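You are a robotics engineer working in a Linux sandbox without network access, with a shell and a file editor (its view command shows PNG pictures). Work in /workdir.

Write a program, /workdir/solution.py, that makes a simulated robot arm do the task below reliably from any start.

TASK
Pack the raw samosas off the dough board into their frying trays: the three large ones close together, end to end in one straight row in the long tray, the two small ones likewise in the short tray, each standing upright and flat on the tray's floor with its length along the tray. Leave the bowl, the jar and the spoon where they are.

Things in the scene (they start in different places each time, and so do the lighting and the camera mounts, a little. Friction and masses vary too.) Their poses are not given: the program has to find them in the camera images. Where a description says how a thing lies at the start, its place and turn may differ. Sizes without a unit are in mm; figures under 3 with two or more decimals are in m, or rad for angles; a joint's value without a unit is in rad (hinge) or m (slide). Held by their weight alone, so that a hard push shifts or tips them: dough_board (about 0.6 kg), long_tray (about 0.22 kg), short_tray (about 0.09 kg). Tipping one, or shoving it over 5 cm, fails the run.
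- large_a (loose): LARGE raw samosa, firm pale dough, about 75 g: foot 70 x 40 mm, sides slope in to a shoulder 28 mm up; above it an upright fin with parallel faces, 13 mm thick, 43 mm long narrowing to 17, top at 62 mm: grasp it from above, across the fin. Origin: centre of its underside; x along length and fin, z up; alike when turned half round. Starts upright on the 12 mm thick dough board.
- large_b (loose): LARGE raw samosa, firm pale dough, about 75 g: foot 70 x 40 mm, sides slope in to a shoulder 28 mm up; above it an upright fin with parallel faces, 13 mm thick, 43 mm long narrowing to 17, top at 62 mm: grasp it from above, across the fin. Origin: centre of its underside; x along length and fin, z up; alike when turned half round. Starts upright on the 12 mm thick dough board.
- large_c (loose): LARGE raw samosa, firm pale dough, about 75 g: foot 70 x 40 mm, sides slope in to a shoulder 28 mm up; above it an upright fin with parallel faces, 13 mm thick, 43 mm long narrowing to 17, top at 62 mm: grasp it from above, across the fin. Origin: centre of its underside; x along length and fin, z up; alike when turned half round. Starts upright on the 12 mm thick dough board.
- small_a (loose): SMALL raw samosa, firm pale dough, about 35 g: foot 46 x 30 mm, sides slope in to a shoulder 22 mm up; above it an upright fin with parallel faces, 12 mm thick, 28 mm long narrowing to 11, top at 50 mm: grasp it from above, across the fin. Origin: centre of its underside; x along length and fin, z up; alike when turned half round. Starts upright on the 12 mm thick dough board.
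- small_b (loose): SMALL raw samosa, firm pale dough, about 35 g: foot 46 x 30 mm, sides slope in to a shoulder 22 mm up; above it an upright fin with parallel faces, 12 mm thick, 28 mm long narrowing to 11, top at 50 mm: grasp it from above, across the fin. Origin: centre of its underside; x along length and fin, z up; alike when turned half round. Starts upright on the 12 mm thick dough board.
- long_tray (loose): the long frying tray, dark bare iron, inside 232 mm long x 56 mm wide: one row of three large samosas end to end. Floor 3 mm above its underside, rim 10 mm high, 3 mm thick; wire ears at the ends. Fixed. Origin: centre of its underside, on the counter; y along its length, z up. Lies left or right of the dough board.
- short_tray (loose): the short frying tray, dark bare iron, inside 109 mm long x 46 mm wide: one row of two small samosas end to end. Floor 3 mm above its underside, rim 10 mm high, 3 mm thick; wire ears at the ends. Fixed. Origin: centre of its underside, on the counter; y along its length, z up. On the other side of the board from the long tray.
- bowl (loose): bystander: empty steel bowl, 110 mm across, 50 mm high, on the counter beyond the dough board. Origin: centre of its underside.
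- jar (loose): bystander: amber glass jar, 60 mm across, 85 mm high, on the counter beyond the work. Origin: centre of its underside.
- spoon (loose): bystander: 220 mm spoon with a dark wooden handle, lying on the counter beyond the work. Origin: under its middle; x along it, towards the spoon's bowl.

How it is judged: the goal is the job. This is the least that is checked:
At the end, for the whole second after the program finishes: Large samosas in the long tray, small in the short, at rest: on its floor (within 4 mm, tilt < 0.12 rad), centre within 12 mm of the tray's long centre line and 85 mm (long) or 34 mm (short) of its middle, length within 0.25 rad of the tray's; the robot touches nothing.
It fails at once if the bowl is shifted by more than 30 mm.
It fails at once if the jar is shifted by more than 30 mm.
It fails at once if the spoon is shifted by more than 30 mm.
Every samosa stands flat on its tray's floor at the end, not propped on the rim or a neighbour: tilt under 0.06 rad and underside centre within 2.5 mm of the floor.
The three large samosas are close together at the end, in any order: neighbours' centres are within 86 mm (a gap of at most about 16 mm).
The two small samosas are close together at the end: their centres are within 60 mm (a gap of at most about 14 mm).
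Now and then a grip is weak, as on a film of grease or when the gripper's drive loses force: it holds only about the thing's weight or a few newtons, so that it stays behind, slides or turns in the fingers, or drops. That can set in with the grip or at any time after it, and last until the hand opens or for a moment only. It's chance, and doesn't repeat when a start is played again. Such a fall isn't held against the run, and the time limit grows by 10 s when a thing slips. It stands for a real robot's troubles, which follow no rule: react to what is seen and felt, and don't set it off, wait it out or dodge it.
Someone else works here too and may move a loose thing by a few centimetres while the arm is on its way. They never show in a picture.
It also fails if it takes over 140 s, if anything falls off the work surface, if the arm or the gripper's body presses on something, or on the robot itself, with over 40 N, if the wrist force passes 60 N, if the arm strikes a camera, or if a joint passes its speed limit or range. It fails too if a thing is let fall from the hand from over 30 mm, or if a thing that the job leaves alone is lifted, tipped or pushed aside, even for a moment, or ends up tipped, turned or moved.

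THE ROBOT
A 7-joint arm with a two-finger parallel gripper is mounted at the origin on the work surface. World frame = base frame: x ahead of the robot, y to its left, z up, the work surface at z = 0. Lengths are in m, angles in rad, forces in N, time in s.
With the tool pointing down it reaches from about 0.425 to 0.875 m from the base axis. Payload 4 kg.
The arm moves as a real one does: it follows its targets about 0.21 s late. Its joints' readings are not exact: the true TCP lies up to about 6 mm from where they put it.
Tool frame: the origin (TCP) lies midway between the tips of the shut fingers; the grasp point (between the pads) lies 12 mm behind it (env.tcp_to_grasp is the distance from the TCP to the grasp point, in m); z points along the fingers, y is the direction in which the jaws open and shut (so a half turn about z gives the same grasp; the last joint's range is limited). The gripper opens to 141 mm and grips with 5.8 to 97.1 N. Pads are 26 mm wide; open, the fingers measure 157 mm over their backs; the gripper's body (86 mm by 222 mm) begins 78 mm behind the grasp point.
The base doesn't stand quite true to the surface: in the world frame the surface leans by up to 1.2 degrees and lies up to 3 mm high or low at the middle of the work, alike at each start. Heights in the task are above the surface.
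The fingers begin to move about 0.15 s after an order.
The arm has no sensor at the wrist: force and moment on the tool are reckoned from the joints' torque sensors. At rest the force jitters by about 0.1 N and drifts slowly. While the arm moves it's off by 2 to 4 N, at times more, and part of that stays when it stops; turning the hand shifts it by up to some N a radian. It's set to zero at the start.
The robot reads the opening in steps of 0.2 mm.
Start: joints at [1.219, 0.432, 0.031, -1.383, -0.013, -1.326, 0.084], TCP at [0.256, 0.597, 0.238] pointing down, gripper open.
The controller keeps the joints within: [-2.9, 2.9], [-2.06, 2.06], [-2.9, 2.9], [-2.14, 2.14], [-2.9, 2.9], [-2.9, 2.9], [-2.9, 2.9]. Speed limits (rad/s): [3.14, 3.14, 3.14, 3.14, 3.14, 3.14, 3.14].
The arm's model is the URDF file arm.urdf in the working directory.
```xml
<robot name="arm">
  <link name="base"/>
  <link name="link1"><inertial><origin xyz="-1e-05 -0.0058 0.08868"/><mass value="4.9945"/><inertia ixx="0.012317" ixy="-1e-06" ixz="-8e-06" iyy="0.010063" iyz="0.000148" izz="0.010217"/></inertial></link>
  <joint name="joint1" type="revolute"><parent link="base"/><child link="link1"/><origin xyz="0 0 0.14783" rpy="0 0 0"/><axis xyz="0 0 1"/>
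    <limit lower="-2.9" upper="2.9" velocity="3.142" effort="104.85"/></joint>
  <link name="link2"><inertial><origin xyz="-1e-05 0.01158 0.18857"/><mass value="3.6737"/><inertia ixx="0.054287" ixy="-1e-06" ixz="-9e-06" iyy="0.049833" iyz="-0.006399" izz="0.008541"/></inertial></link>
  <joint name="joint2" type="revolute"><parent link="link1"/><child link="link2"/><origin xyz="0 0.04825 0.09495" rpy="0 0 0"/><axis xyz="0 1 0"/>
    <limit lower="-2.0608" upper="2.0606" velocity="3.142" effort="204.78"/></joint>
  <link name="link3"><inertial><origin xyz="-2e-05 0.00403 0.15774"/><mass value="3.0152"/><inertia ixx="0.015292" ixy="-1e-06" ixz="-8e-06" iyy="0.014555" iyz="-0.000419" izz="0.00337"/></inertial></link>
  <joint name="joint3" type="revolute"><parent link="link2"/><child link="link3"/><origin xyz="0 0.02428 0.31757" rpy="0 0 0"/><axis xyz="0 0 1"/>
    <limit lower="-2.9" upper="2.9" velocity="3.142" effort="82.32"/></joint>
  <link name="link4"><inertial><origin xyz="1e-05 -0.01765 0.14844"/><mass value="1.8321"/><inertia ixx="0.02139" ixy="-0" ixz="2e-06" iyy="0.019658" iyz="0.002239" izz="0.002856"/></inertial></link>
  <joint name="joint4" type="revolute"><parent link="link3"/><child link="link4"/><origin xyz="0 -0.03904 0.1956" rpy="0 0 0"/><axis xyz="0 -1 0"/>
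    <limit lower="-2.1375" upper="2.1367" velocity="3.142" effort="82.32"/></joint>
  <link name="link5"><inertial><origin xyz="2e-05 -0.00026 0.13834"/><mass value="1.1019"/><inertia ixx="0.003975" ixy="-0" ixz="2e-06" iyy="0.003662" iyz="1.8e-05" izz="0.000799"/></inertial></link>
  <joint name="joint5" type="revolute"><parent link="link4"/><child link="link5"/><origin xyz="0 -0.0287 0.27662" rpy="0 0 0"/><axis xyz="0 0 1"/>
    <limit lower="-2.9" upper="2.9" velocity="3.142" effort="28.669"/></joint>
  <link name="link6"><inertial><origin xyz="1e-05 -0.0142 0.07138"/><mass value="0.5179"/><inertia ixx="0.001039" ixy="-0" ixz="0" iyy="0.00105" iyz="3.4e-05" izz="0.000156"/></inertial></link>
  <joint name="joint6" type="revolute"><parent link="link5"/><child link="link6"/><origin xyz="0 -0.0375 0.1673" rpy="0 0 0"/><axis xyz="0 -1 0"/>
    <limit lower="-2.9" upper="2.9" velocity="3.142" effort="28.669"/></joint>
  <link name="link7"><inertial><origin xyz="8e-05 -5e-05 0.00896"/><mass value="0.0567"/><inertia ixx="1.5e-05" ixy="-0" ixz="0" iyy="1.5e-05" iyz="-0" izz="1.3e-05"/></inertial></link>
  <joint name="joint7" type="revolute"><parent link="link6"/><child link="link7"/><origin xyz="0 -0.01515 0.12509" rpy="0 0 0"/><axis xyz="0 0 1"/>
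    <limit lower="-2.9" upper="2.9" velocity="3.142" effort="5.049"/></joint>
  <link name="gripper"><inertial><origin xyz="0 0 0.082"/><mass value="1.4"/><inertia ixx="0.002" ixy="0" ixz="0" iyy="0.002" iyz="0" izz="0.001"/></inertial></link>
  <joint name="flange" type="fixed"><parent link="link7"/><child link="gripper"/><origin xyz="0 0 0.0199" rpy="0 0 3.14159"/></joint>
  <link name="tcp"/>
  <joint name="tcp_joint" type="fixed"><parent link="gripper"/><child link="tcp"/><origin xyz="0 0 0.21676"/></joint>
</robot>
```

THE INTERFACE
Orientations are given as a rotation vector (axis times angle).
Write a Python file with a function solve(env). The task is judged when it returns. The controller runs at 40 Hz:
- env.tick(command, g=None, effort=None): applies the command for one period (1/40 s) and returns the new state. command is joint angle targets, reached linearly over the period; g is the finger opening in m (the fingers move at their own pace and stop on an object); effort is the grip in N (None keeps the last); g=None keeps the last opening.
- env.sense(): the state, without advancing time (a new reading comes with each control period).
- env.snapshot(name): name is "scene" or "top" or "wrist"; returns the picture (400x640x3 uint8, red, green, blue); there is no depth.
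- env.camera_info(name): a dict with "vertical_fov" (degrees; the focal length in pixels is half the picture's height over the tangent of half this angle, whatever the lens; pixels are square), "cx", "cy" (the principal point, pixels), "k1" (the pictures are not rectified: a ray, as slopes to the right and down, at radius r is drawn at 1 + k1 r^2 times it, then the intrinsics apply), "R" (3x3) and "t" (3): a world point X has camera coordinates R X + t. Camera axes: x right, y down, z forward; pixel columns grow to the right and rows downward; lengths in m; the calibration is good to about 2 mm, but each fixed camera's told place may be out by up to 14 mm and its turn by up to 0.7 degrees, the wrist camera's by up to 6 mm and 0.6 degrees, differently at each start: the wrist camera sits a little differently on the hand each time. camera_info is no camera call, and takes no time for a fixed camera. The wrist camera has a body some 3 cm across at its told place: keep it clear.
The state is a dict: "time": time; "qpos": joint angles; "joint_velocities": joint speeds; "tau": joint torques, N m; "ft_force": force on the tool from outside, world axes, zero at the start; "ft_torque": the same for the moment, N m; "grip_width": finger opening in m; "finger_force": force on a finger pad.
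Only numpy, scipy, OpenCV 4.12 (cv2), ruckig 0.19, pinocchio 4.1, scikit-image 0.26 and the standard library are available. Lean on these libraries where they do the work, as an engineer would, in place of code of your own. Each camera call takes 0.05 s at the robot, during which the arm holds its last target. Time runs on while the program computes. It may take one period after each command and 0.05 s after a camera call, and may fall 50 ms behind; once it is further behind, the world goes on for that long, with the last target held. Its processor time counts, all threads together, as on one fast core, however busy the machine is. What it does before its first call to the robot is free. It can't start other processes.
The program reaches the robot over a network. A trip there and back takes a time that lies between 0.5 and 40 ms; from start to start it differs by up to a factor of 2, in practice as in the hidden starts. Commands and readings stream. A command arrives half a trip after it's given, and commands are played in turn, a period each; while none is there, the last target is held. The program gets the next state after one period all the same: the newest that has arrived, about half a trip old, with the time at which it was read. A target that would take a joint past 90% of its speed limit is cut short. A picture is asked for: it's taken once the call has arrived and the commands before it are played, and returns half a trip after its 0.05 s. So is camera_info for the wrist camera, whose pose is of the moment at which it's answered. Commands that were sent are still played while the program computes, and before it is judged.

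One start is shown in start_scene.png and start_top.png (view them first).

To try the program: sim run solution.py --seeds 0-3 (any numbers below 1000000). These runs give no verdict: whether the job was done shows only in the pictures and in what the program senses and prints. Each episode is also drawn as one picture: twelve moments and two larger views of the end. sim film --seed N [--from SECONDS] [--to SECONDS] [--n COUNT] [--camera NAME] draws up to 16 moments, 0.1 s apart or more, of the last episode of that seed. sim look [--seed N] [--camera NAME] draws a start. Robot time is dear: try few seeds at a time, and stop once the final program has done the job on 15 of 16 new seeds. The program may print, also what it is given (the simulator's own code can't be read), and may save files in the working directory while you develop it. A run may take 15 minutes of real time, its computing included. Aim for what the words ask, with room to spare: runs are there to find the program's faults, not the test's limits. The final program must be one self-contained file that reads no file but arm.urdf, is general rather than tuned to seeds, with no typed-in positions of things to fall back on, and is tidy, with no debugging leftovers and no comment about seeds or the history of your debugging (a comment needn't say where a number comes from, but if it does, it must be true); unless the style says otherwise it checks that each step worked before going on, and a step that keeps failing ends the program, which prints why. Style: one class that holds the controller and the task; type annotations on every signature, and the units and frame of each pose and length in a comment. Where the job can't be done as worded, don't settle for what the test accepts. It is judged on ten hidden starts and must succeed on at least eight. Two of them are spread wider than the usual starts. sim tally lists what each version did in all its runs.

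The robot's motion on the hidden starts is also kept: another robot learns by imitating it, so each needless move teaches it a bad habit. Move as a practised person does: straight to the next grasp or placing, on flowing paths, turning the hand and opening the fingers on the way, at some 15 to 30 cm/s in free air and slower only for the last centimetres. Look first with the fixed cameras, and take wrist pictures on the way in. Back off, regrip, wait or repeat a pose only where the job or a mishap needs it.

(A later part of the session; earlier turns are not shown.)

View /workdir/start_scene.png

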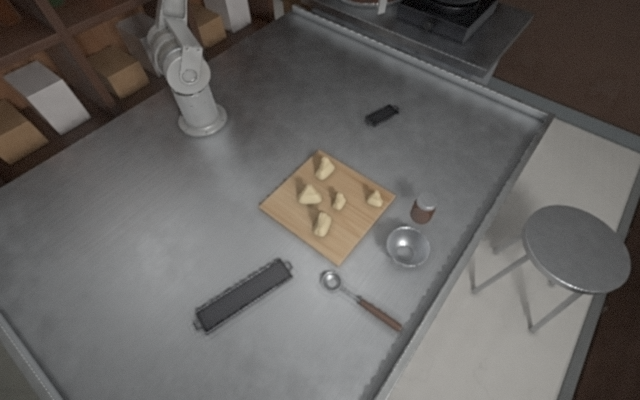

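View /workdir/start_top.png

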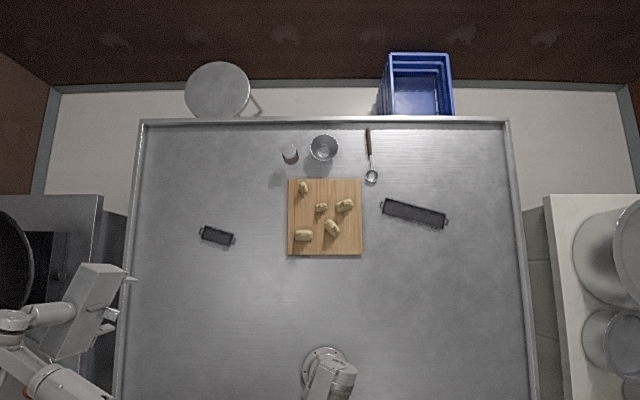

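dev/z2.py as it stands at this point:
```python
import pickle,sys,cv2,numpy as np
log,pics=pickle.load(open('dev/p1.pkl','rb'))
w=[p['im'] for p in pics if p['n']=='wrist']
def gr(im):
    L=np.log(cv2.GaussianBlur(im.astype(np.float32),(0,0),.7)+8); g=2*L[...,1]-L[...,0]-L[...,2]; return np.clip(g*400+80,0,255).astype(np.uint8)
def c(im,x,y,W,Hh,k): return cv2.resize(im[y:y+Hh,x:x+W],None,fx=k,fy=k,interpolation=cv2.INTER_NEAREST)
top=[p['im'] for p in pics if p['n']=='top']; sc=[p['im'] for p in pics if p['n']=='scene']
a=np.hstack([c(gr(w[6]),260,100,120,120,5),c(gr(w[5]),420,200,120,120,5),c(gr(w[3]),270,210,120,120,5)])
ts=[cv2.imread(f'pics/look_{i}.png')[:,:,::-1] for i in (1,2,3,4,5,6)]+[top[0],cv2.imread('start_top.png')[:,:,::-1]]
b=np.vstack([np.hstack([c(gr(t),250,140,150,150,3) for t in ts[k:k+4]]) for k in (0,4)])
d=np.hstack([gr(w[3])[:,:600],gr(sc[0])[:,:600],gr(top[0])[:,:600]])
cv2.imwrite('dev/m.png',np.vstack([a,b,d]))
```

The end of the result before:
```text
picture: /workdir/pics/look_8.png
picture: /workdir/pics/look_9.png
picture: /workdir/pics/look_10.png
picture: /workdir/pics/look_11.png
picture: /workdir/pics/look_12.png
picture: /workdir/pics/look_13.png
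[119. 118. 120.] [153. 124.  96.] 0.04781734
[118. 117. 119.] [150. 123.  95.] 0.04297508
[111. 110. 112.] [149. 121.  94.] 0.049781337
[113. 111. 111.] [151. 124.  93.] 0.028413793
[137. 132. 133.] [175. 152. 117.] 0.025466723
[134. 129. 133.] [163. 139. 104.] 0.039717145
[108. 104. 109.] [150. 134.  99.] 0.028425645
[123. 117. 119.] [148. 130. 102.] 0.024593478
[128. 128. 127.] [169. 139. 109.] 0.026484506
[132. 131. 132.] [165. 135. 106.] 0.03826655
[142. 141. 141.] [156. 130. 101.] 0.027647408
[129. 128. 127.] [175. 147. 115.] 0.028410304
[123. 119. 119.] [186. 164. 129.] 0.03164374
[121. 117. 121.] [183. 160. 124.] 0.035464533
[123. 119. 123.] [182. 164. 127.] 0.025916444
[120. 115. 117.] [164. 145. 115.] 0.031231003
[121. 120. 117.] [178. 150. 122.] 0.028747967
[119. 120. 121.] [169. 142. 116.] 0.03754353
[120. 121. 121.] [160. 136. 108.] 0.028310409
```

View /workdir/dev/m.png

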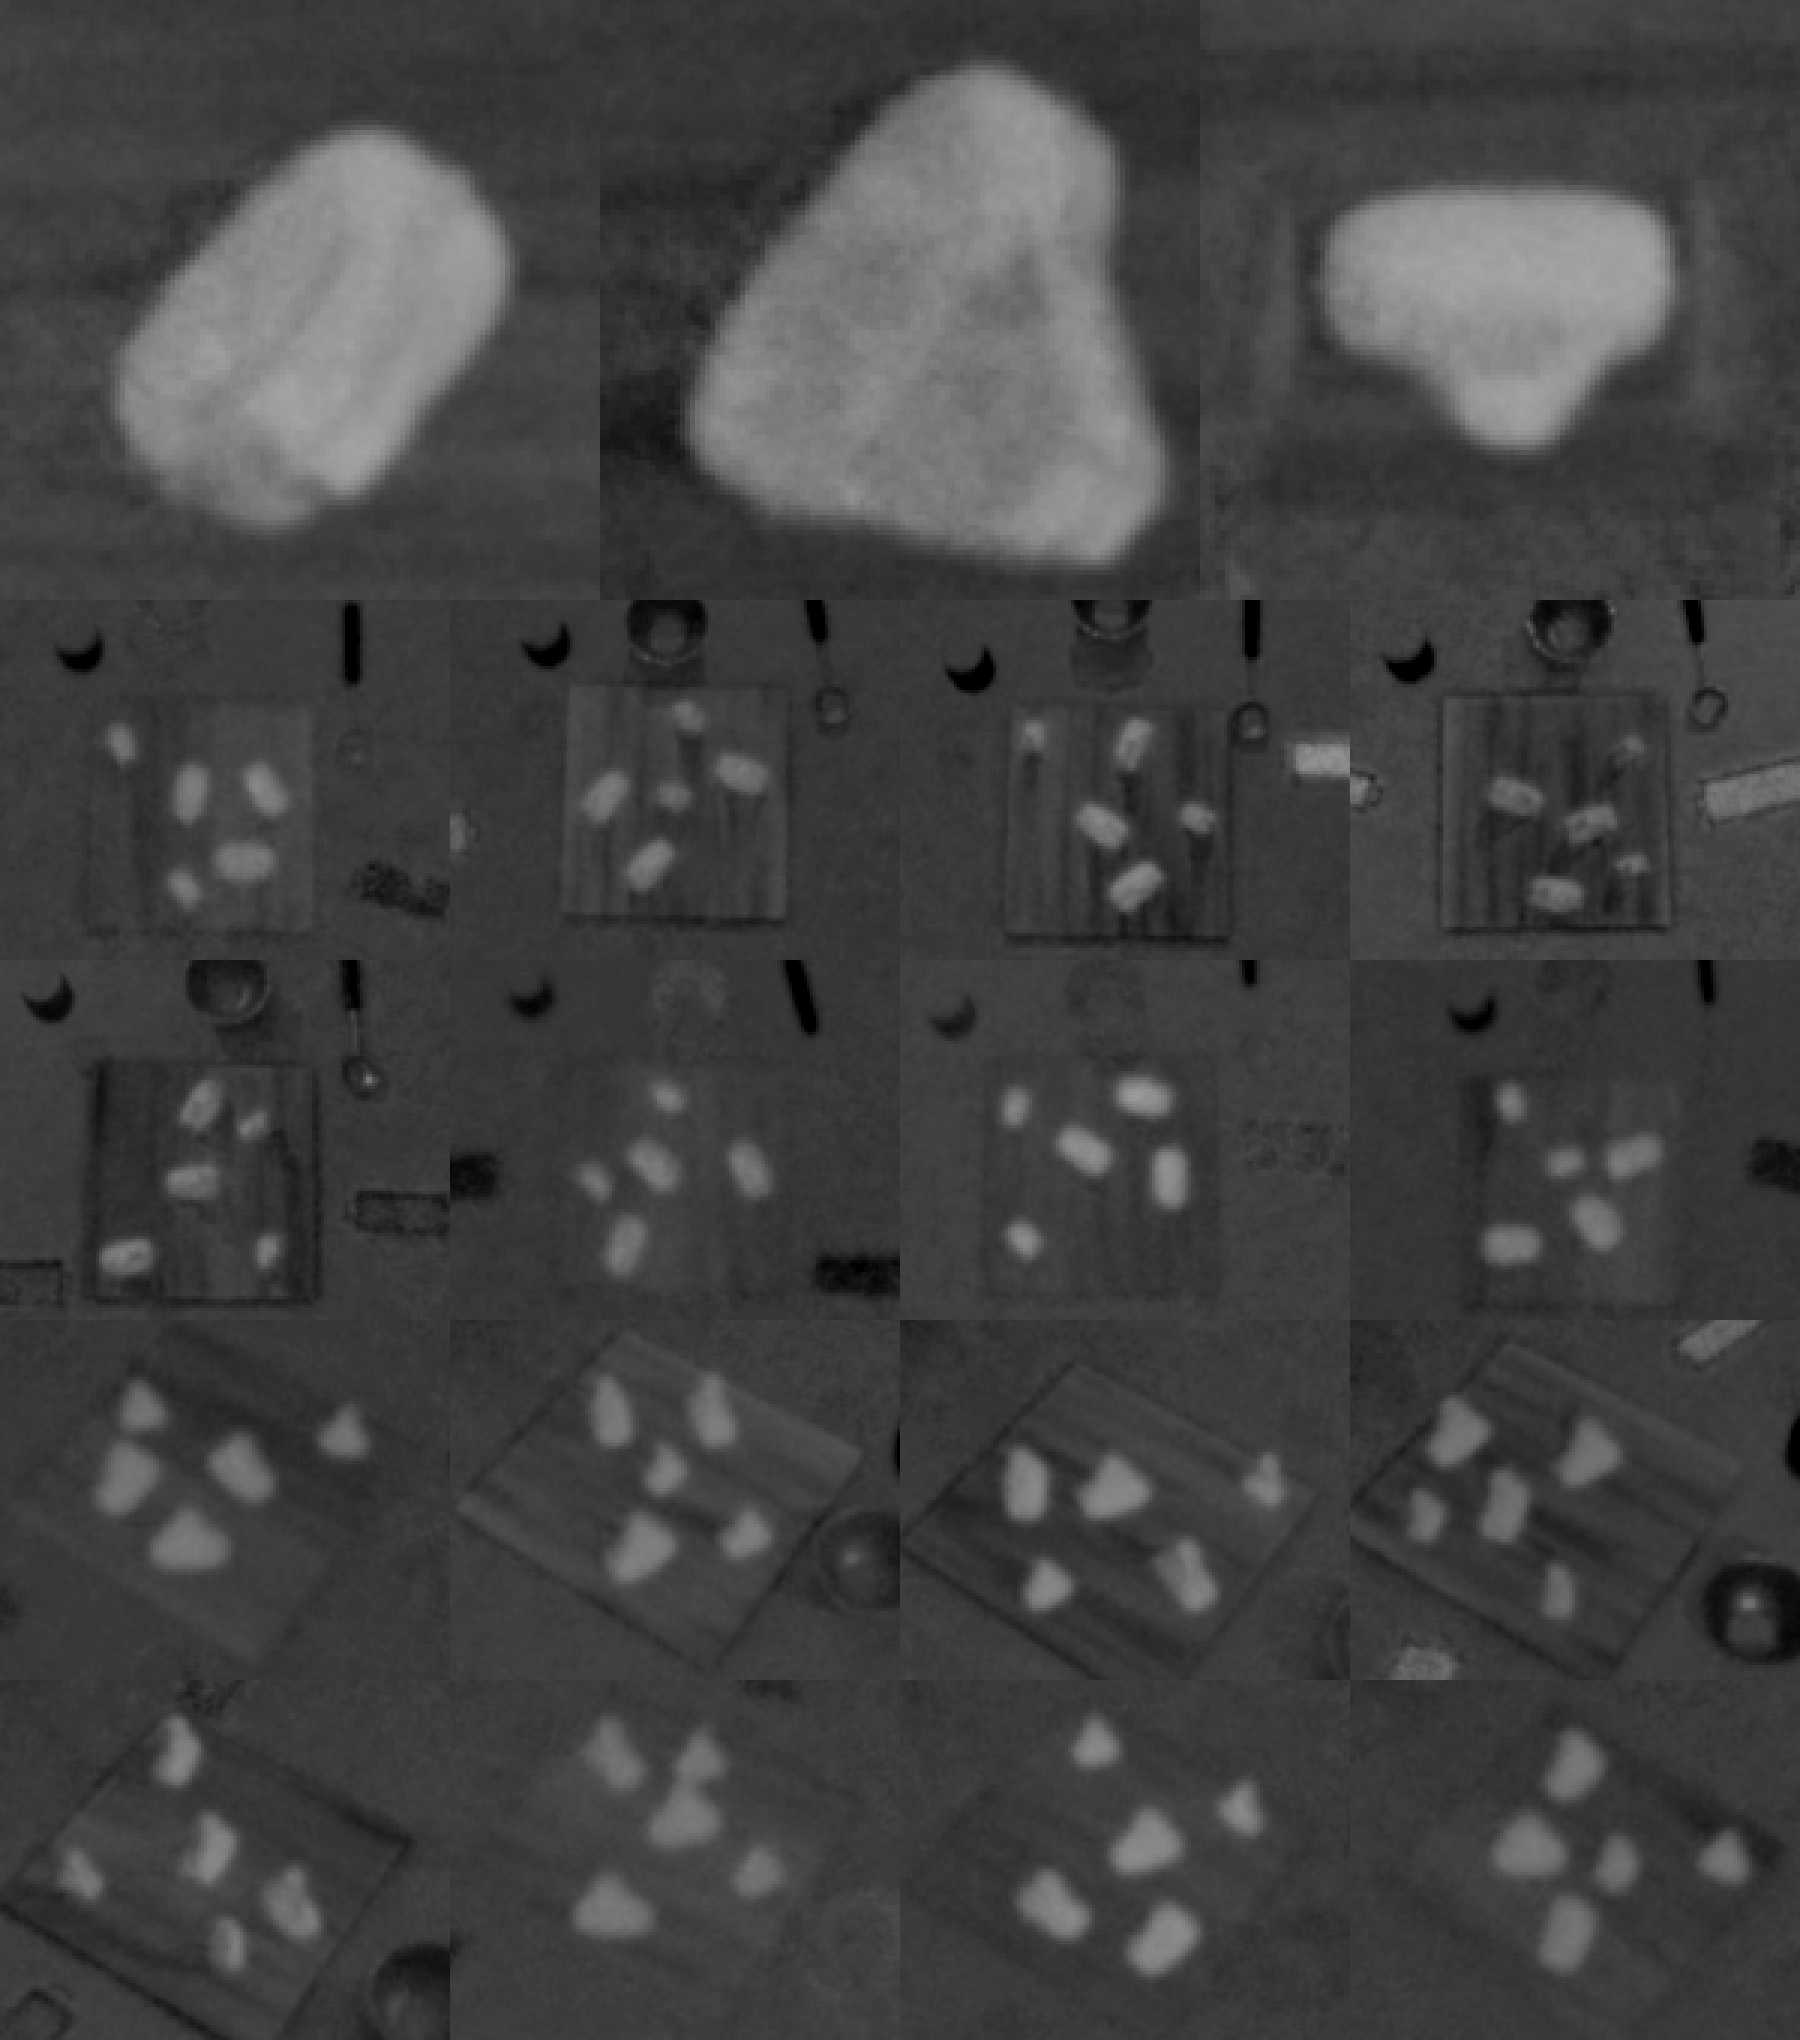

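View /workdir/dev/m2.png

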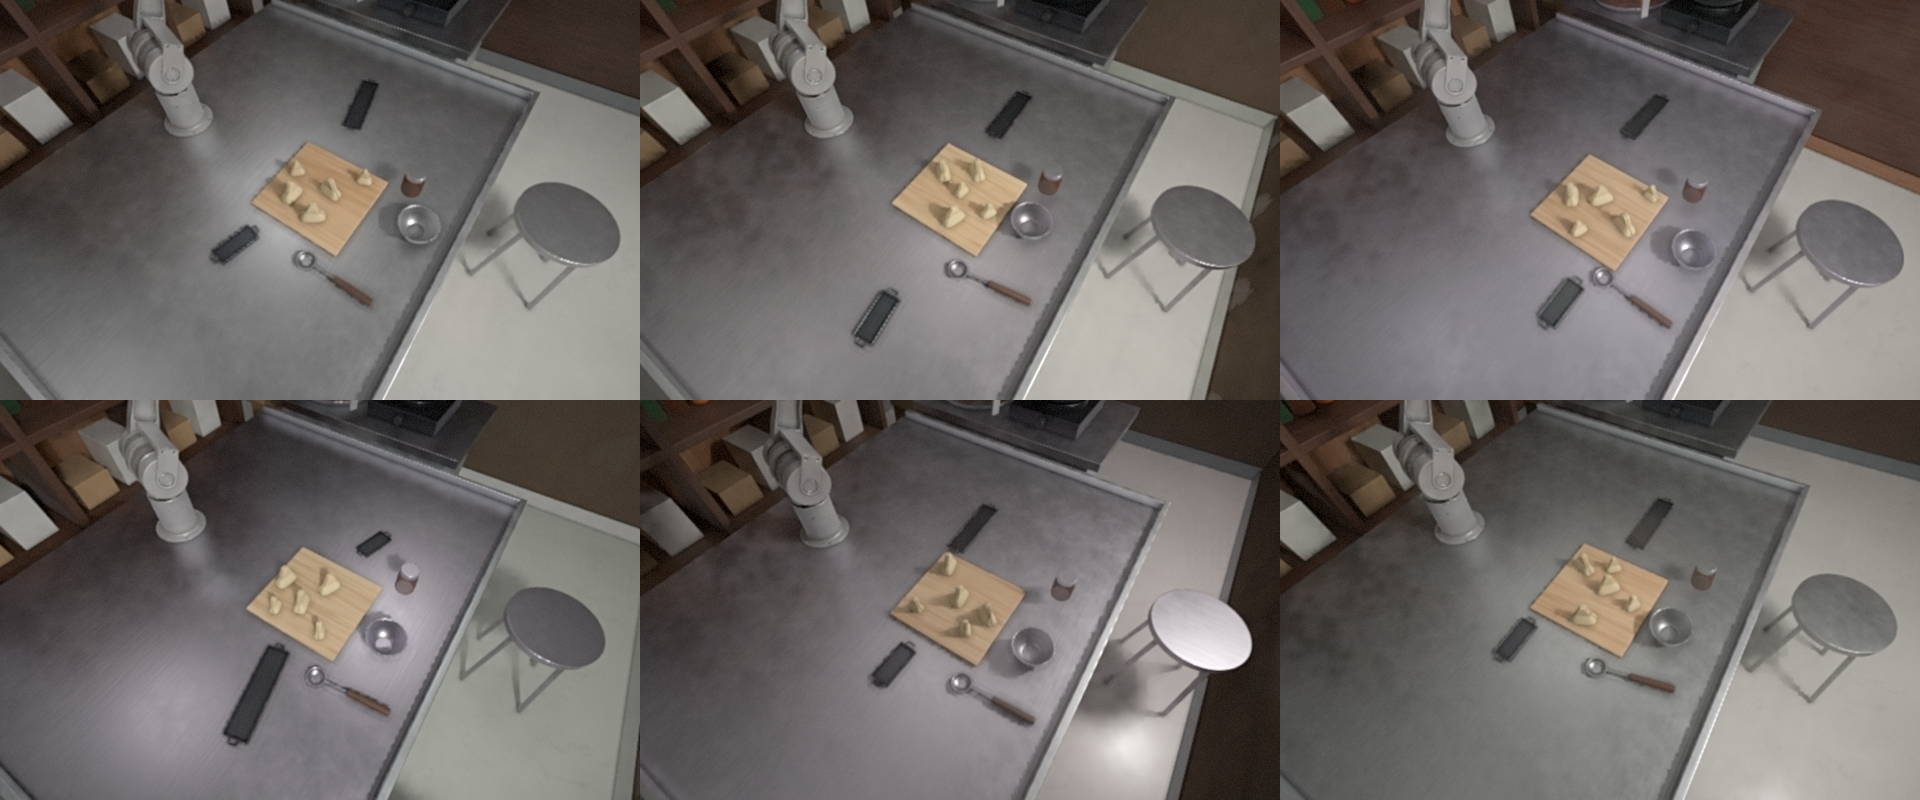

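```bash
cd /workdir; cat > dev/z4.py <<'E'
import pickle,sys,cv2,numpy as np
log,pics=pickle.load(open('dev/p1.pkl','rb'))
w=[p['im'][:,:,::-1] for p in pics if p['n']=='wrist']
def c(im,x,y,W,Hh,k):
    o=cv2.resize(im[y:y+Hh,x:x+W],None,fx=k,fy=k,interpolation=cv2.INTER_CUBIC); o=(255*(o/255.)**.7).astype(np.uint8)
    for u in range(-x%20,W,20): cv2.line(o,(int((u+.5)*k),0),(int((u+.5)*k),8),(0,0,255)); cv2.putText(o,str(x+u),(u*k-10,20),0,.4,(0,0,255))
    for v in range(-y%20,Hh,20): cv2.line(o,(0,int((v+.5)*k)),(8,int((v+.5)*k)),(0,0,255)); cv2.putText(o,str(y+v),(10,v*k+5),0,.4,(0,0,255))
    return o
cv2.imwrite('dev/m.png',np.vstack([c(w[4],100,230,480,130,4),c(w[7],100,230,480,130,4),np.hstack([c(w[0],0,230,240,130,4),c(w[0],400,230,240,130,4)])]))
E
python3 dev/z4.py
```

View /workdir/dev/m.png

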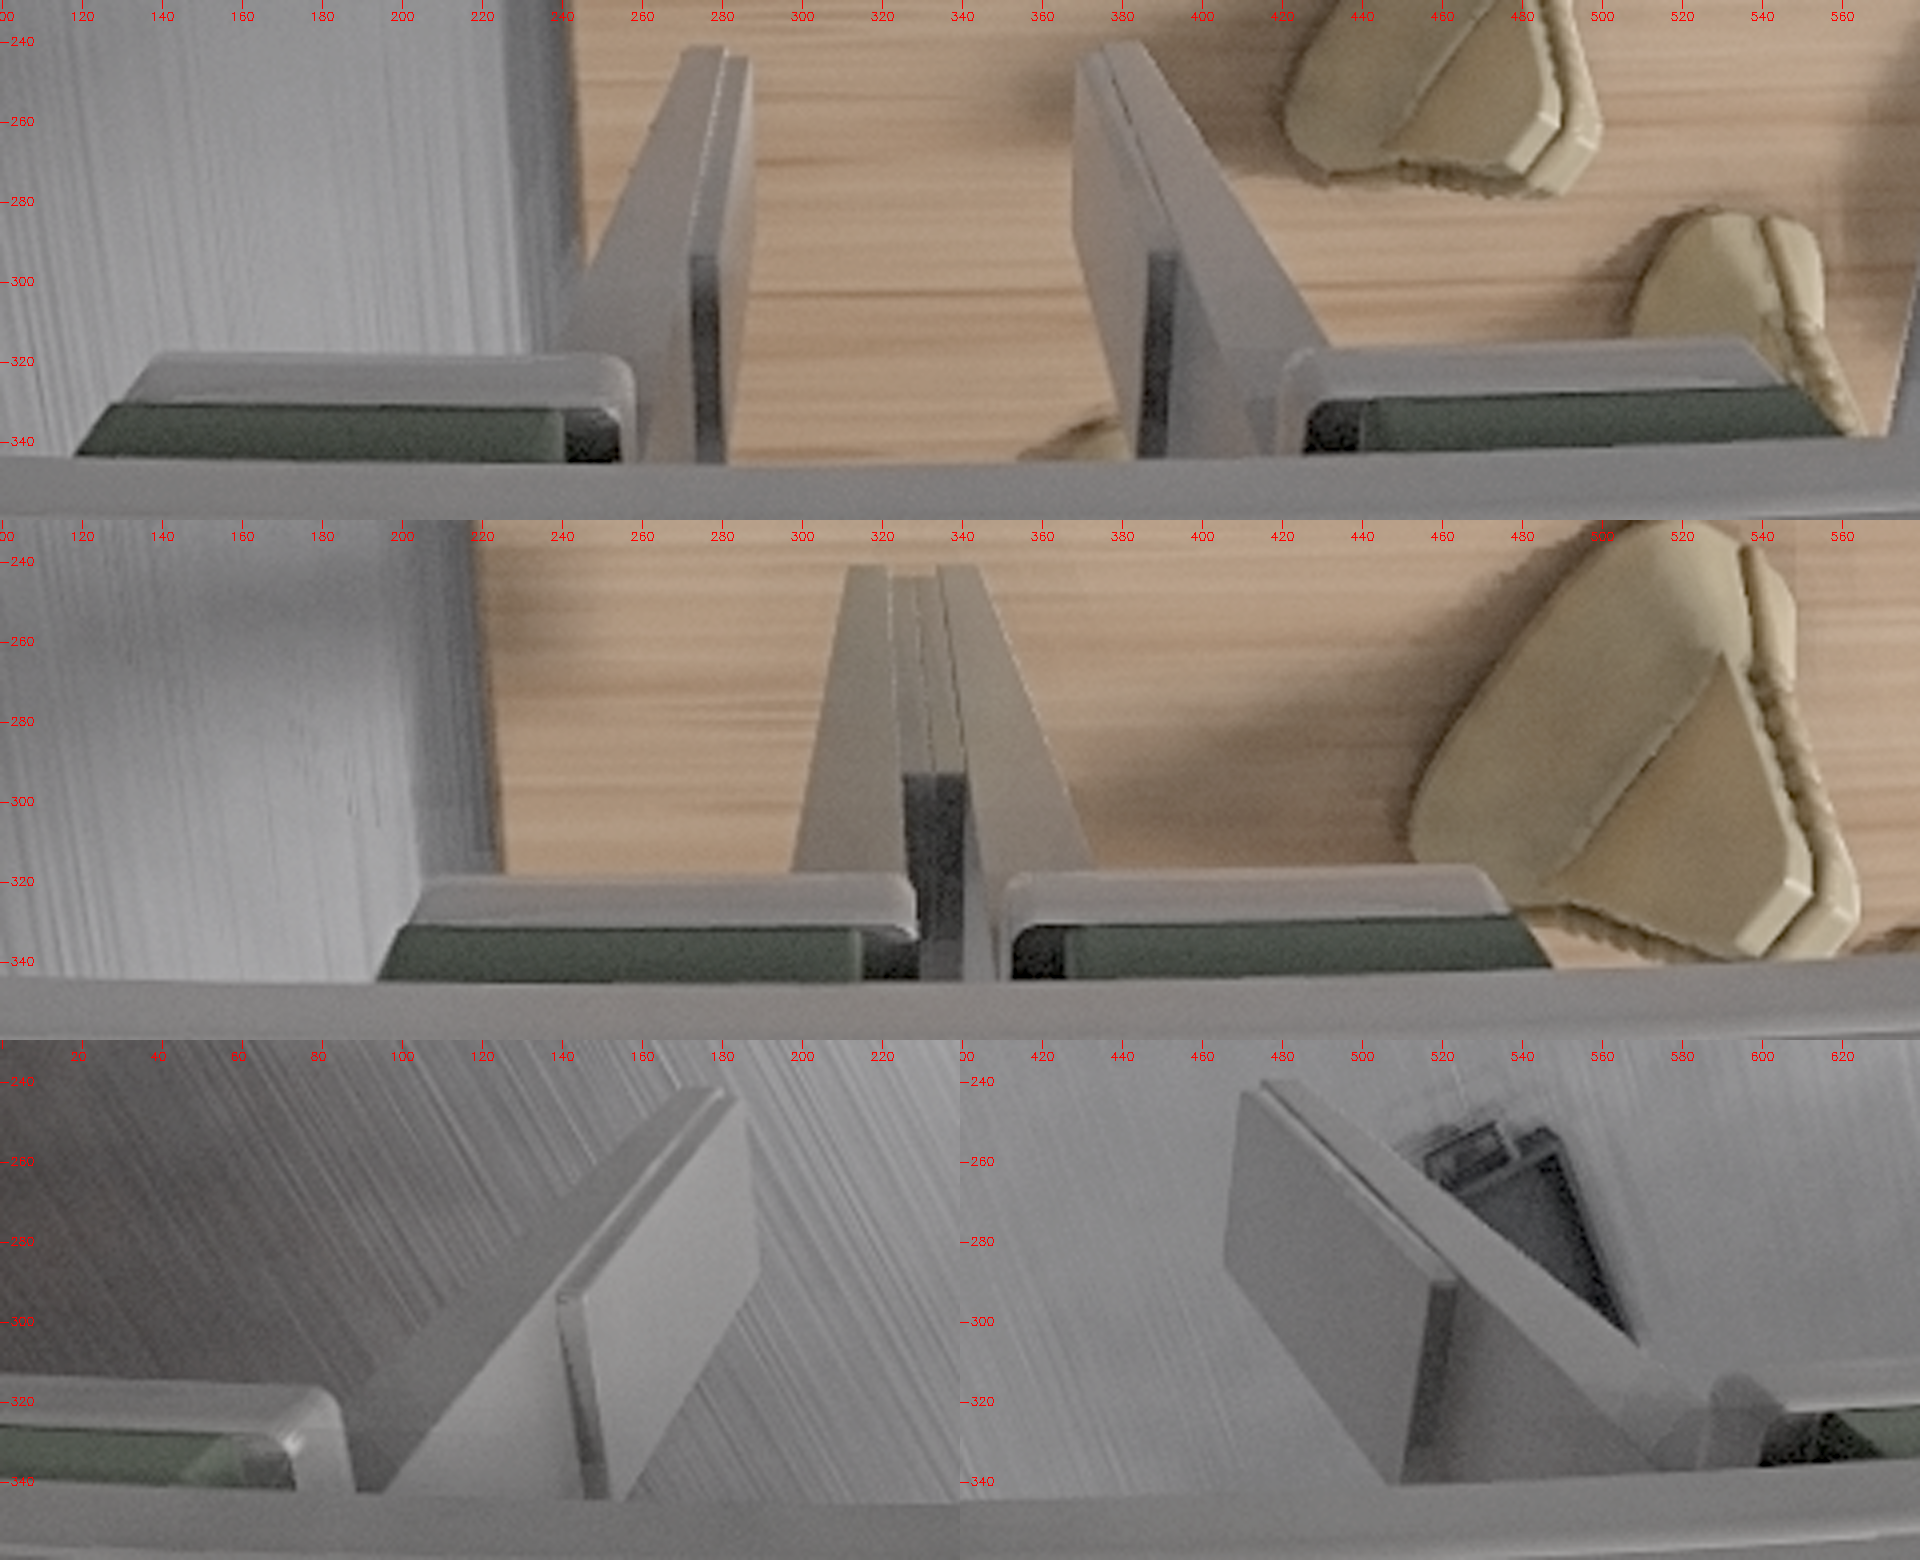

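```bash
cd /workdir; cat > dev/hand.py <<'E'
import pickle,numpy as np
from scipy.optimize import least_squares
from scipy.spatial.transform import Rotation as Rot
log,pics=pickle.load(open('dev/p1.pkl','rb'))
p=[p for p in pics if p['n']=='wrist'][6]; i=p['info']; T=p['T']; R0=i['R']@T[:3,:3]; c0=T[:3,:3].T@(-i['R'].T@i['t']-T[:3,3]); f=200/np.tan(np.radians(i['vertical_fov']/2))
O=[]
def add(w,side,x0,yo,**k):
    for n,(X,Y) in k.items(): O.append((w,side,n,x0+X/4-.5,230+(Y-yo)/4-.5))
add(39.9,-1,100,0,A=(748,58),B=(718,253),C=(754,238),D=(684,46),E=(158,353),F=(112,403),G=(563,407),H=(691,253))
add(39.9,1,100,0,A=(1077,56),B=(1149,251),C=(1072,236),D=(1141,41),E=(1742,338),F=(1794,385),G=(1364,399),H=(1176,251))
add(.55,-1,100,520,D=(848,566),E=(428,875),F=(402,926),G=(861,928),H=(903,774))
add(.55,1,100,520,D=(977,564),E=(1479,864),F=(1510,912),G=(1066,925),H=(964,773))
add(140.6,-1,0,1040,A=(740,1096),B=(582,1298),C=(760,1272),D=(682,1089),H=(556,1298))
add(140.6,1,160,1040,A=(1241,1093),B=(1431,1283),C=(1224,1266),D=(1294,1080),H=(1456,1283))
def pr(X,x):
    Y=Rot.from_rotvec(x[3:6]).as_matrix()@R0@(X-c0*1e3-x[:3]); r=Y[:2]/Y[2]; return r*(1+i['k1']*r@r)*f+[i['cx'],i['cy']]
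def pts(x): return dict(A=[13,0,0],C=[-13,0,0],B=[13,0,x[6]],H=[13,x[7],x[6]],D=x[8:11],E=x[11:14],F=x[14:17],G=x[17:20])
def res(x):
    P=pts(x); r=[]
    for w,s,n,u,v in O:
        X=np.array(P[n],float); X[1]=s*(X[1]+w/2); r+=list(pr(X,x)-[u,v])
    return np.r_[r,x[3:6]/.01*.5]
x=least_squares(res,np.r_[np.zeros(6),-45,3,14,8,0,20,40,-70,20,40,-80,20,5,-80]).x
print(x[:3],np.degrees(x[3:6]),{k:np.round(v,1) for k,v in pts(x).items()}); print(res(x).round(1))
def back(u,v,ax,val):
    s=least_squares(lambda y:pr(np.insert(y,ax,val),x)-[u,v],[10,-50.]).x; return np.insert(s,ax,val).round(1)
for u,v in[(100+792/4-.5,230+(870-520)/4-.5),(100+1098/4-.5,230+(866-520)/4-.5)]: print(back(u,v,0,x[8]))
for u,v in[(100+376/4-.5,230+(982-520)/4-.5),(100+1554/4-.5,230+(968-520)/4-.5)]: print(back(u,v,0,x[14]),back(u,v,2,x[16]))
print(back(320,345,0,43))
E
python3 dev/hand.py
```

```text
[ 6.25938557 -2.46314874  4.75777953] [ 0.60771012 -0.32258414 -0.33258109] {'A': array([13,  0,  0]), 'C': array([-13,   0,   0]), 'B': array([ 13. ,   0. , -51.8]), 'H': array([ 13. ,   2.6, -51.8]), 'D': array([12.6,  7.9,  2.4]), 'E': array([ 24.9,  36.9, -88.3]), 'F': array([ 25.8,  36.7, -96. ]), 'G': array([ 26.2,   6.4, -96.6])}
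[ 0.5 -1.9 -0.2  0.9  0.2  1.1  0.7  0.1 -0.5 -0.1  0.6 -0.3 -0.5  0.2
 -0.4  0.9  0.  -1.9 -0.6  0.4 -0.4  0.9 -0.6  0.6 -0.2 -0.3 -0.2 -0.3
 -0.3  0.  -0.4  0.3 -0.4 -0.1  0.1  0.2  0.5  0.   0.2 -0.2 -0.3  0.3
  0.7  0.2 -0.2  0.3  1.2  0.5  0.  -0.  -0.2  0.5  0.  -1.1  0.3 -0.9
 -0.   2.5  0.3 -0.4  0.1 -0.9  0.2 -2.2 -0.2 -0.3 -0.8  1.8  0.6 -0.3
  0.  -0.5  0.5 -0.3 -0.3]
[ 12.6 -12.5 -67.5]
[ 12.6  13.3 -67.3]
[  25.8  -37.1 -102.3] [ 21.4 -39.2 -96. ]
[  25.8   37.2 -102.2] [ 21.5  40.2 -96. ]
[  43.    -5.8 -126.7]
```

```bash
cd /workdir; cat > dev/vis.py <<'E'
from __future__ import annotations

from collections import deque
from types import SimpleNamespace as Record
from typing import Any, Callable

import cv2
import numpy as np
import pinocchio as pin
from ruckig import InputParameter, OutputParameter, Ruckig, RuckigError, Synchronization
from scipy.spatial.transform import Rotation

Array = np.ndarray
cv2.setNumThreads(1)
MM = 1e-3


def make_pose(position: Array, yaw: float = 0.0, pitch: float = 0.0, roll: float = 0.0) -> Array:
    pose = np.eye(4)
    pose[:3, :3] = pin.rpy.rpyToMatrix(float(roll), float(pitch), float(yaw))
    pose[:3, 3] = position
    return pose


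def transform(pose: Array, points: Array) -> Array:
    return points @ pose[:3, :3].T + pose[:3, 3]


def box(xs, ys, zs) -> Array:
    return np.array([(x, y, z) for x in xs for y in ys for z in zs], float)


def ring(length, width, z, power):
    angle = np.linspace(0, 2 * np.pi, 24, endpoint=False)
    c, s = np.cos(angle), np.sin(angle)
    return np.c_[length / 2 * np.sign(c) * abs(c) ** (2 / power), width / 2 * np.sign(s) * abs(s) ** (2 / power), np.full(24, z)]


def project(view: Record, points: Array) -> Array:
    local = (points - view.pose[:3, 3]) @ view.pose[:3, :3]
    slope = np.clip(local[..., :2] / np.maximum(local[..., 2:], 0.02), -1.3, 1.3)
    return view.centre + view.focal * slope * (1 + view.k1 * (slope ** 2).sum(-1, keepdims=True))


def back_project(view: Record, pixel: Array, z: float) -> Array:
    drawn = slope = (np.asarray(pixel, float) - view.centre) / view.focal
    for _ in range(5):
        slope = drawn / (1 + view.k1 * slope @ slope)
    ray = view.pose[:3, :3] @ np.append(slope, 1.0)
    return view.pose[:3, 3] + ray * (z - view.pose[2, 3]) / ray[2]


def sample_edges(view, pose, starts, ends):
    a, b = project(view, transform(pose, starts)), project(view, transform(pose, ends))
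    length = np.linalg.norm(b - a, axis=1) + 1e-9
    total = np.cumsum(length)
    along = np.arange(1.0, total[-1], 3.0)
    edge = np.searchsorted(total, along)
    share = 1 - (total[edge] - along) / length[edge]
    points = starts[edge] + share[:, None] * (ends - starts)[edge]
    tangent = ((b - a) / length[:, None])[edge]
    return points, np.c_[tangent[:, 1], -tangent[:, 0]]


def outline(view, parts, pose):
    hulls, points, normals = [], [], []
    for part in parts:
        pixels = project(view, transform(pose, part))
        order = cv2.convexHull(pixels.astype(np.float32), returnPoints=False).ravel()
        hulls.append(pixels[order])
        p, n = sample_edges(view, pose, part[order], part[np.roll(order, -1)])
        points.append(p)
        normals.append(n)
    owner = np.concatenate([np.full(len(p), i) for i, p in enumerate(points)])
    points, normals = np.vstack(points), np.vstack(normals)
    pixels = project(view, transform(pose, points))
    keep = np.ones(len(points), bool)
    for i, hull in enumerate(hulls):
        side = np.roll(hull, -1, axis=0) - hull
        outward = np.c_[side[:, 1], -side[:, 0]]
        keep &= (owner == i) | (pixels @ outward.T > (hull * outward).sum(1)).any(1)
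    return points[keep], normals[keep]


def find_edges(image, pixels, normals, reach, signed=True):
    steps = np.arange(-reach - 2, reach + 3, dtype=np.float32)
    grid = (pixels[:, None] + steps[:, None] * normals[:, None]).astype(np.float32)
    profile = cv2.remap(image, grid, None, cv2.INTER_LINEAR, borderMode=cv2.BORDER_REPLICATE)
    fall = profile[:, :-2] - profile[:, 2:]
    if fall.ndim == 3:
        fall = np.linalg.norm(fall, axis=2)
    best = 1 + np.argmax(fall[:, 1:-1] * np.exp(-0.3 * (steps[2:-2] / reach) ** 2), axis=1)
    left, peak, right = (fall[np.arange(len(best)), best + k] for k in (-1, 0, 1))
    shift = np.clip(0.5 * (right - left) / np.maximum(2 * peak - left - right, 1e-6), -1, 1)
    return steps[best + 1] + shift, peak
E
cat > dev/shape.py <<'E'
exec(open('dev/vis.py').read())
import pickle
from scipy.optimize import least_squares
log,pics=pickle.load(open('dev/p1.pkl','rb'))
W=[p for p in pics if p['n']=='wrist']
p=W[6]; i=p['info']; T=p['T']; R0=i['R']@T[:3,:3]; c0=T[:3,:3].T@(-i['R'].T@i['t']-T[:3,3]); f=200/np.tan(np.radians(i['vertical_fov']/2))
M=np.eye(4); M[:3,:3]=(Rotation.from_rotvec(np.radians([.6,-.32,-.33])).as_matrix()@R0).T; M[:3,3]=c0+np.array([6.26,-2.46,2.4])*MM
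n=np.cross([153,124,96.],[119,118,120.]); n/=np.linalg.norm(n); n*=np.sign(n[1])
V=[Record(pose=p['T']@M,focal=f,centre=np.array([i['cx'],i['cy']]),k1=i['k1'],D=cv2.GaussianBlur(p['im'].astype(np.float32)@n.astype(np.float32),(0,0),1.),im=p['im']) for p in W]
S=[('s',(251,87),-40+90),('s',(428,73),0),('l',(368,163),60),('l',(432,236),90),('l',(330,268),0)]
X=[np.r_[back_project(V[3],uv,.03)[:2],.012,np.radians(a)] for k,uv,a in S]
use={0:[3,4,5,6,8],1:[3,4,5,8],2:[3,4,5,8],3:[3],4:[3]}
def parts(k,s):
    L,Wd,sh,fl,ft,th,top=(70,40,28,43,17,13,62) if k=='l' else (46,30,22,28,11,12,50)
    body=np.vstack([ring(L+s[0],Wd+s[1],s[2],s[3]),ring(L-2,Wd-2,0,s[3]),ring(fl+s[4],th+s[5],sh,s[3]),box([-L/2-s[9],L/2+s[9]],[0],[3]),box([-fl/2-s[10],fl/2+s[10]],[0],[sh])])
    fin=np.vstack([box([-fl/2,fl/2],[-th/2,th/2],[sh]),box([-ft/2-s[6],ft/2+s[6]],[-th/2,th/2],[top-4]),box([-ft/2+s[7],ft/2-s[7]],[-th/2,th/2],[top+s[8]])])
    return [body*MM,fin*MM]
s0=np.array([0,0,2,3.5,0,3,0,2,0,0,1.]); s=s0.copy(); X=np.array(X)
for reach in (10,6,4,3,3,3):
    obs=[]
    for j,(k,_,_) in enumerate(S):
        for v in use[j]:
            P=make_pose(X[j,:3],X[j,3]); pt,nn=outline(V[v],parts(k,s),P); uv=project(V[v],transform(P,pt)); d,pk=find_edges(V[v].D,uv,nn,reach)
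            ok=(pk>.4)&(uv[:,1]<335); obs.append((j,v,(uv+d[:,None]*nn)[ok]))
    def sd(view,ps,P,uv):
        o=[]
        for part in ps:
            px=project(view,transform(P,part)); h=px[cv2.convexHull(px.astype(np.float32),returnPoints=False).ravel()]; e=np.roll(h,-1,0)-h; e/=np.linalg.norm(e,axis=1)[:,None]+1e-9; nn=np.c_[e[:,1],-e[:,0]]
            o.append((uv@nn.T-(h*nn).sum(1)).max(1))
        return np.min(o,0)
    def res(x):
        Xx=x[:20].reshape(5,4); ss=x[20:]
        return np.concatenate([sd(V[v],parts(S[j][0],ss),make_pose(Xx[j,:3],Xx[j,3]),uv) for j,v,uv in obs]+[(ss-s0)*(.3 if reach<5 else 100)])
    r=least_squares(res,np.r_[X.ravel(),s],loss='soft_l1',f_scale=.7,x_scale='jac',max_nfev=30); X=r.x[:20].reshape(5,4); s=r.x[20:]
    print(reach,np.std(r.fun),s.round(2)); 
print(X.round(4))
tiles=[]
for j,v,uv in obs:
    P=make_pose(X[j,:3],X[j,3]); pt,nn=outline(V[v],parts(S[j][0],s),P); q=project(V[v],transform(P,pt)); c=q.mean(0).astype(int)-55; c=np.clip(c,0,[530,290])
    t=cv2.resize(V[v].im[c[1]:c[1]+110,c[0]:c[0]+110,::-1],None,fx=4,fy=4,interpolation=cv2.INTER_CUBIC)
    for a in q: cv2.circle(t,tuple(((a-c+.5)*4).astype(int)),1,(255,0,0),-1)
    for a in uv: cv2.circle(t,tuple(((a-c+.5)*4).astype(int)),1,(0,0,255),-1)
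    tiles.append(t)
tiles+=[t*0]
cv2.imwrite('dev/m.png',np.vstack([np.hstack(tiles[k:k+4]) for k in (0,4,8,12)]))
E
python3 dev/shape.py
```

View /workdir/dev/m.png

```text
10 1.1302725095952253 [ 0.  -0.   2.   3.5  0.   3.  -0.   2.  -0.   0.   1. ]
6 0.9459576440701052 [ 0.  -0.   2.   3.5  0.   3.  -0.   2.  -0.   0.   1. ]
4 0.7948448984139518 [ 0.22  0.11  2.37  3.29  2.81  3.37 -0.94  1.7  -1.97  0.71  1.  ]
3 0.7851966161450349 [ 0.26  0.1   2.39  3.29  2.84  3.21 -0.92  1.71 -1.98  0.72  1.  ]
3 0.7782348184294173 [ 0.32  0.1   2.46  3.27  3.11  3.22 -0.9   1.7  -1.96  0.69  1.  ]
3 0.7813716566307699 [ 0.32  0.1   2.46  3.27  3.11  3.22 -0.9   1.7  -1.96  0.69  1.  ]
[[ 0.4654  0.0866  0.0117  0.844 ]
 [ 0.6303  0.0996  0.011  -0.2061]
 [ 0.5755  0.014   0.0124  1.0258]
 [ 0.6438 -0.063   0.0093  1.3693]
 [ 0.5391 -0.0942  0.0085 -0.0041]]
```

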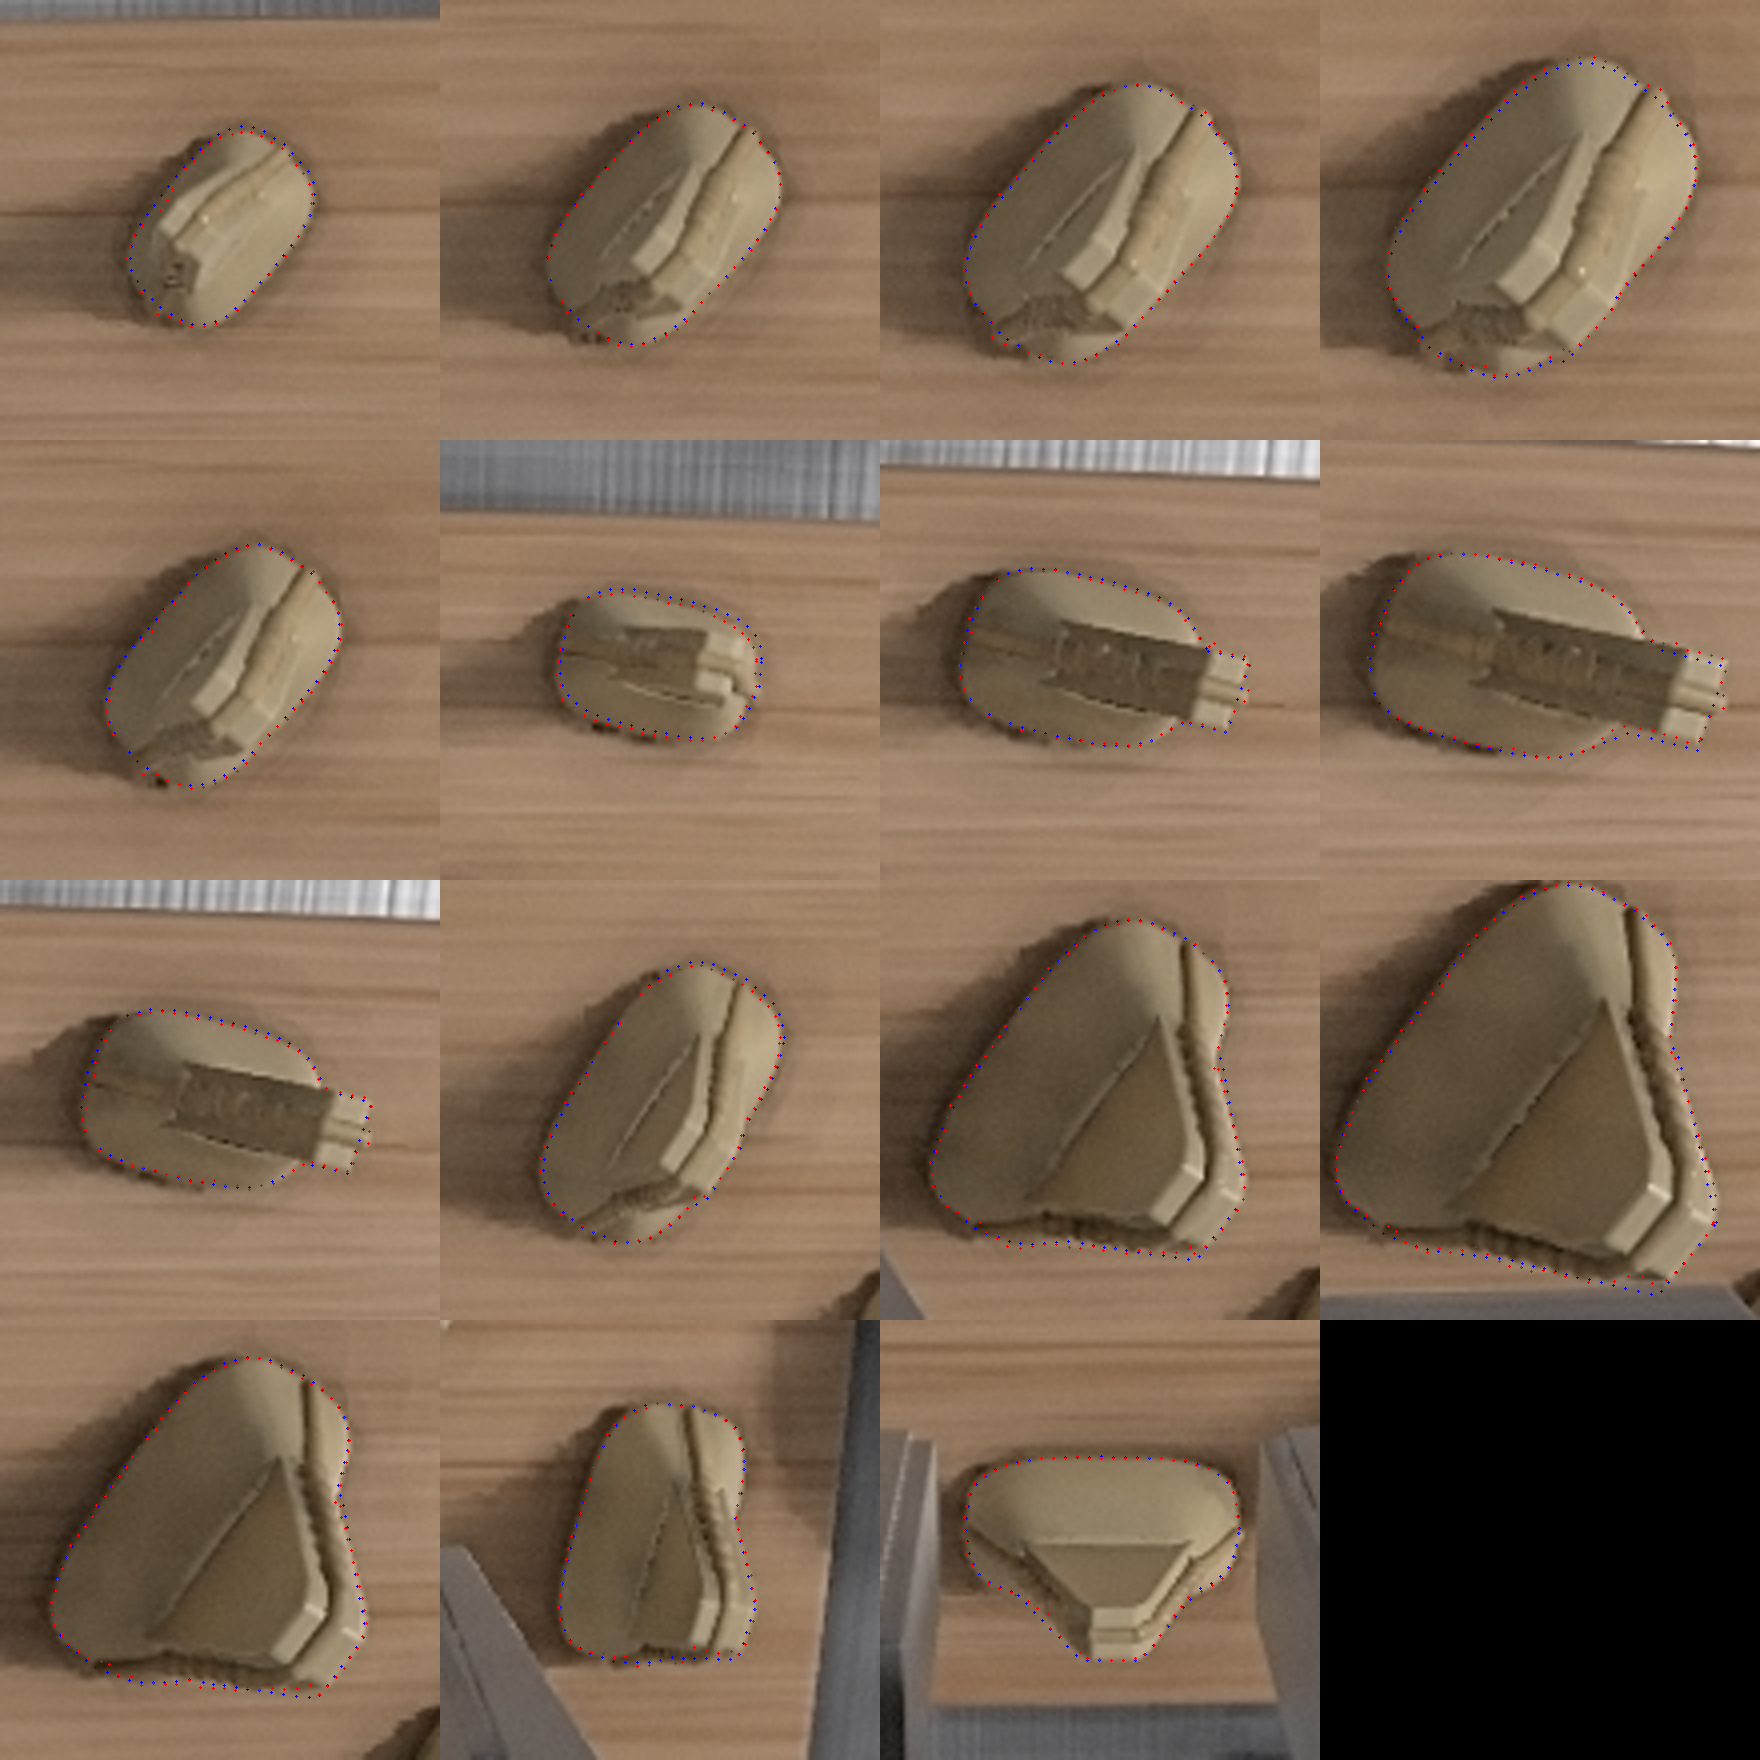

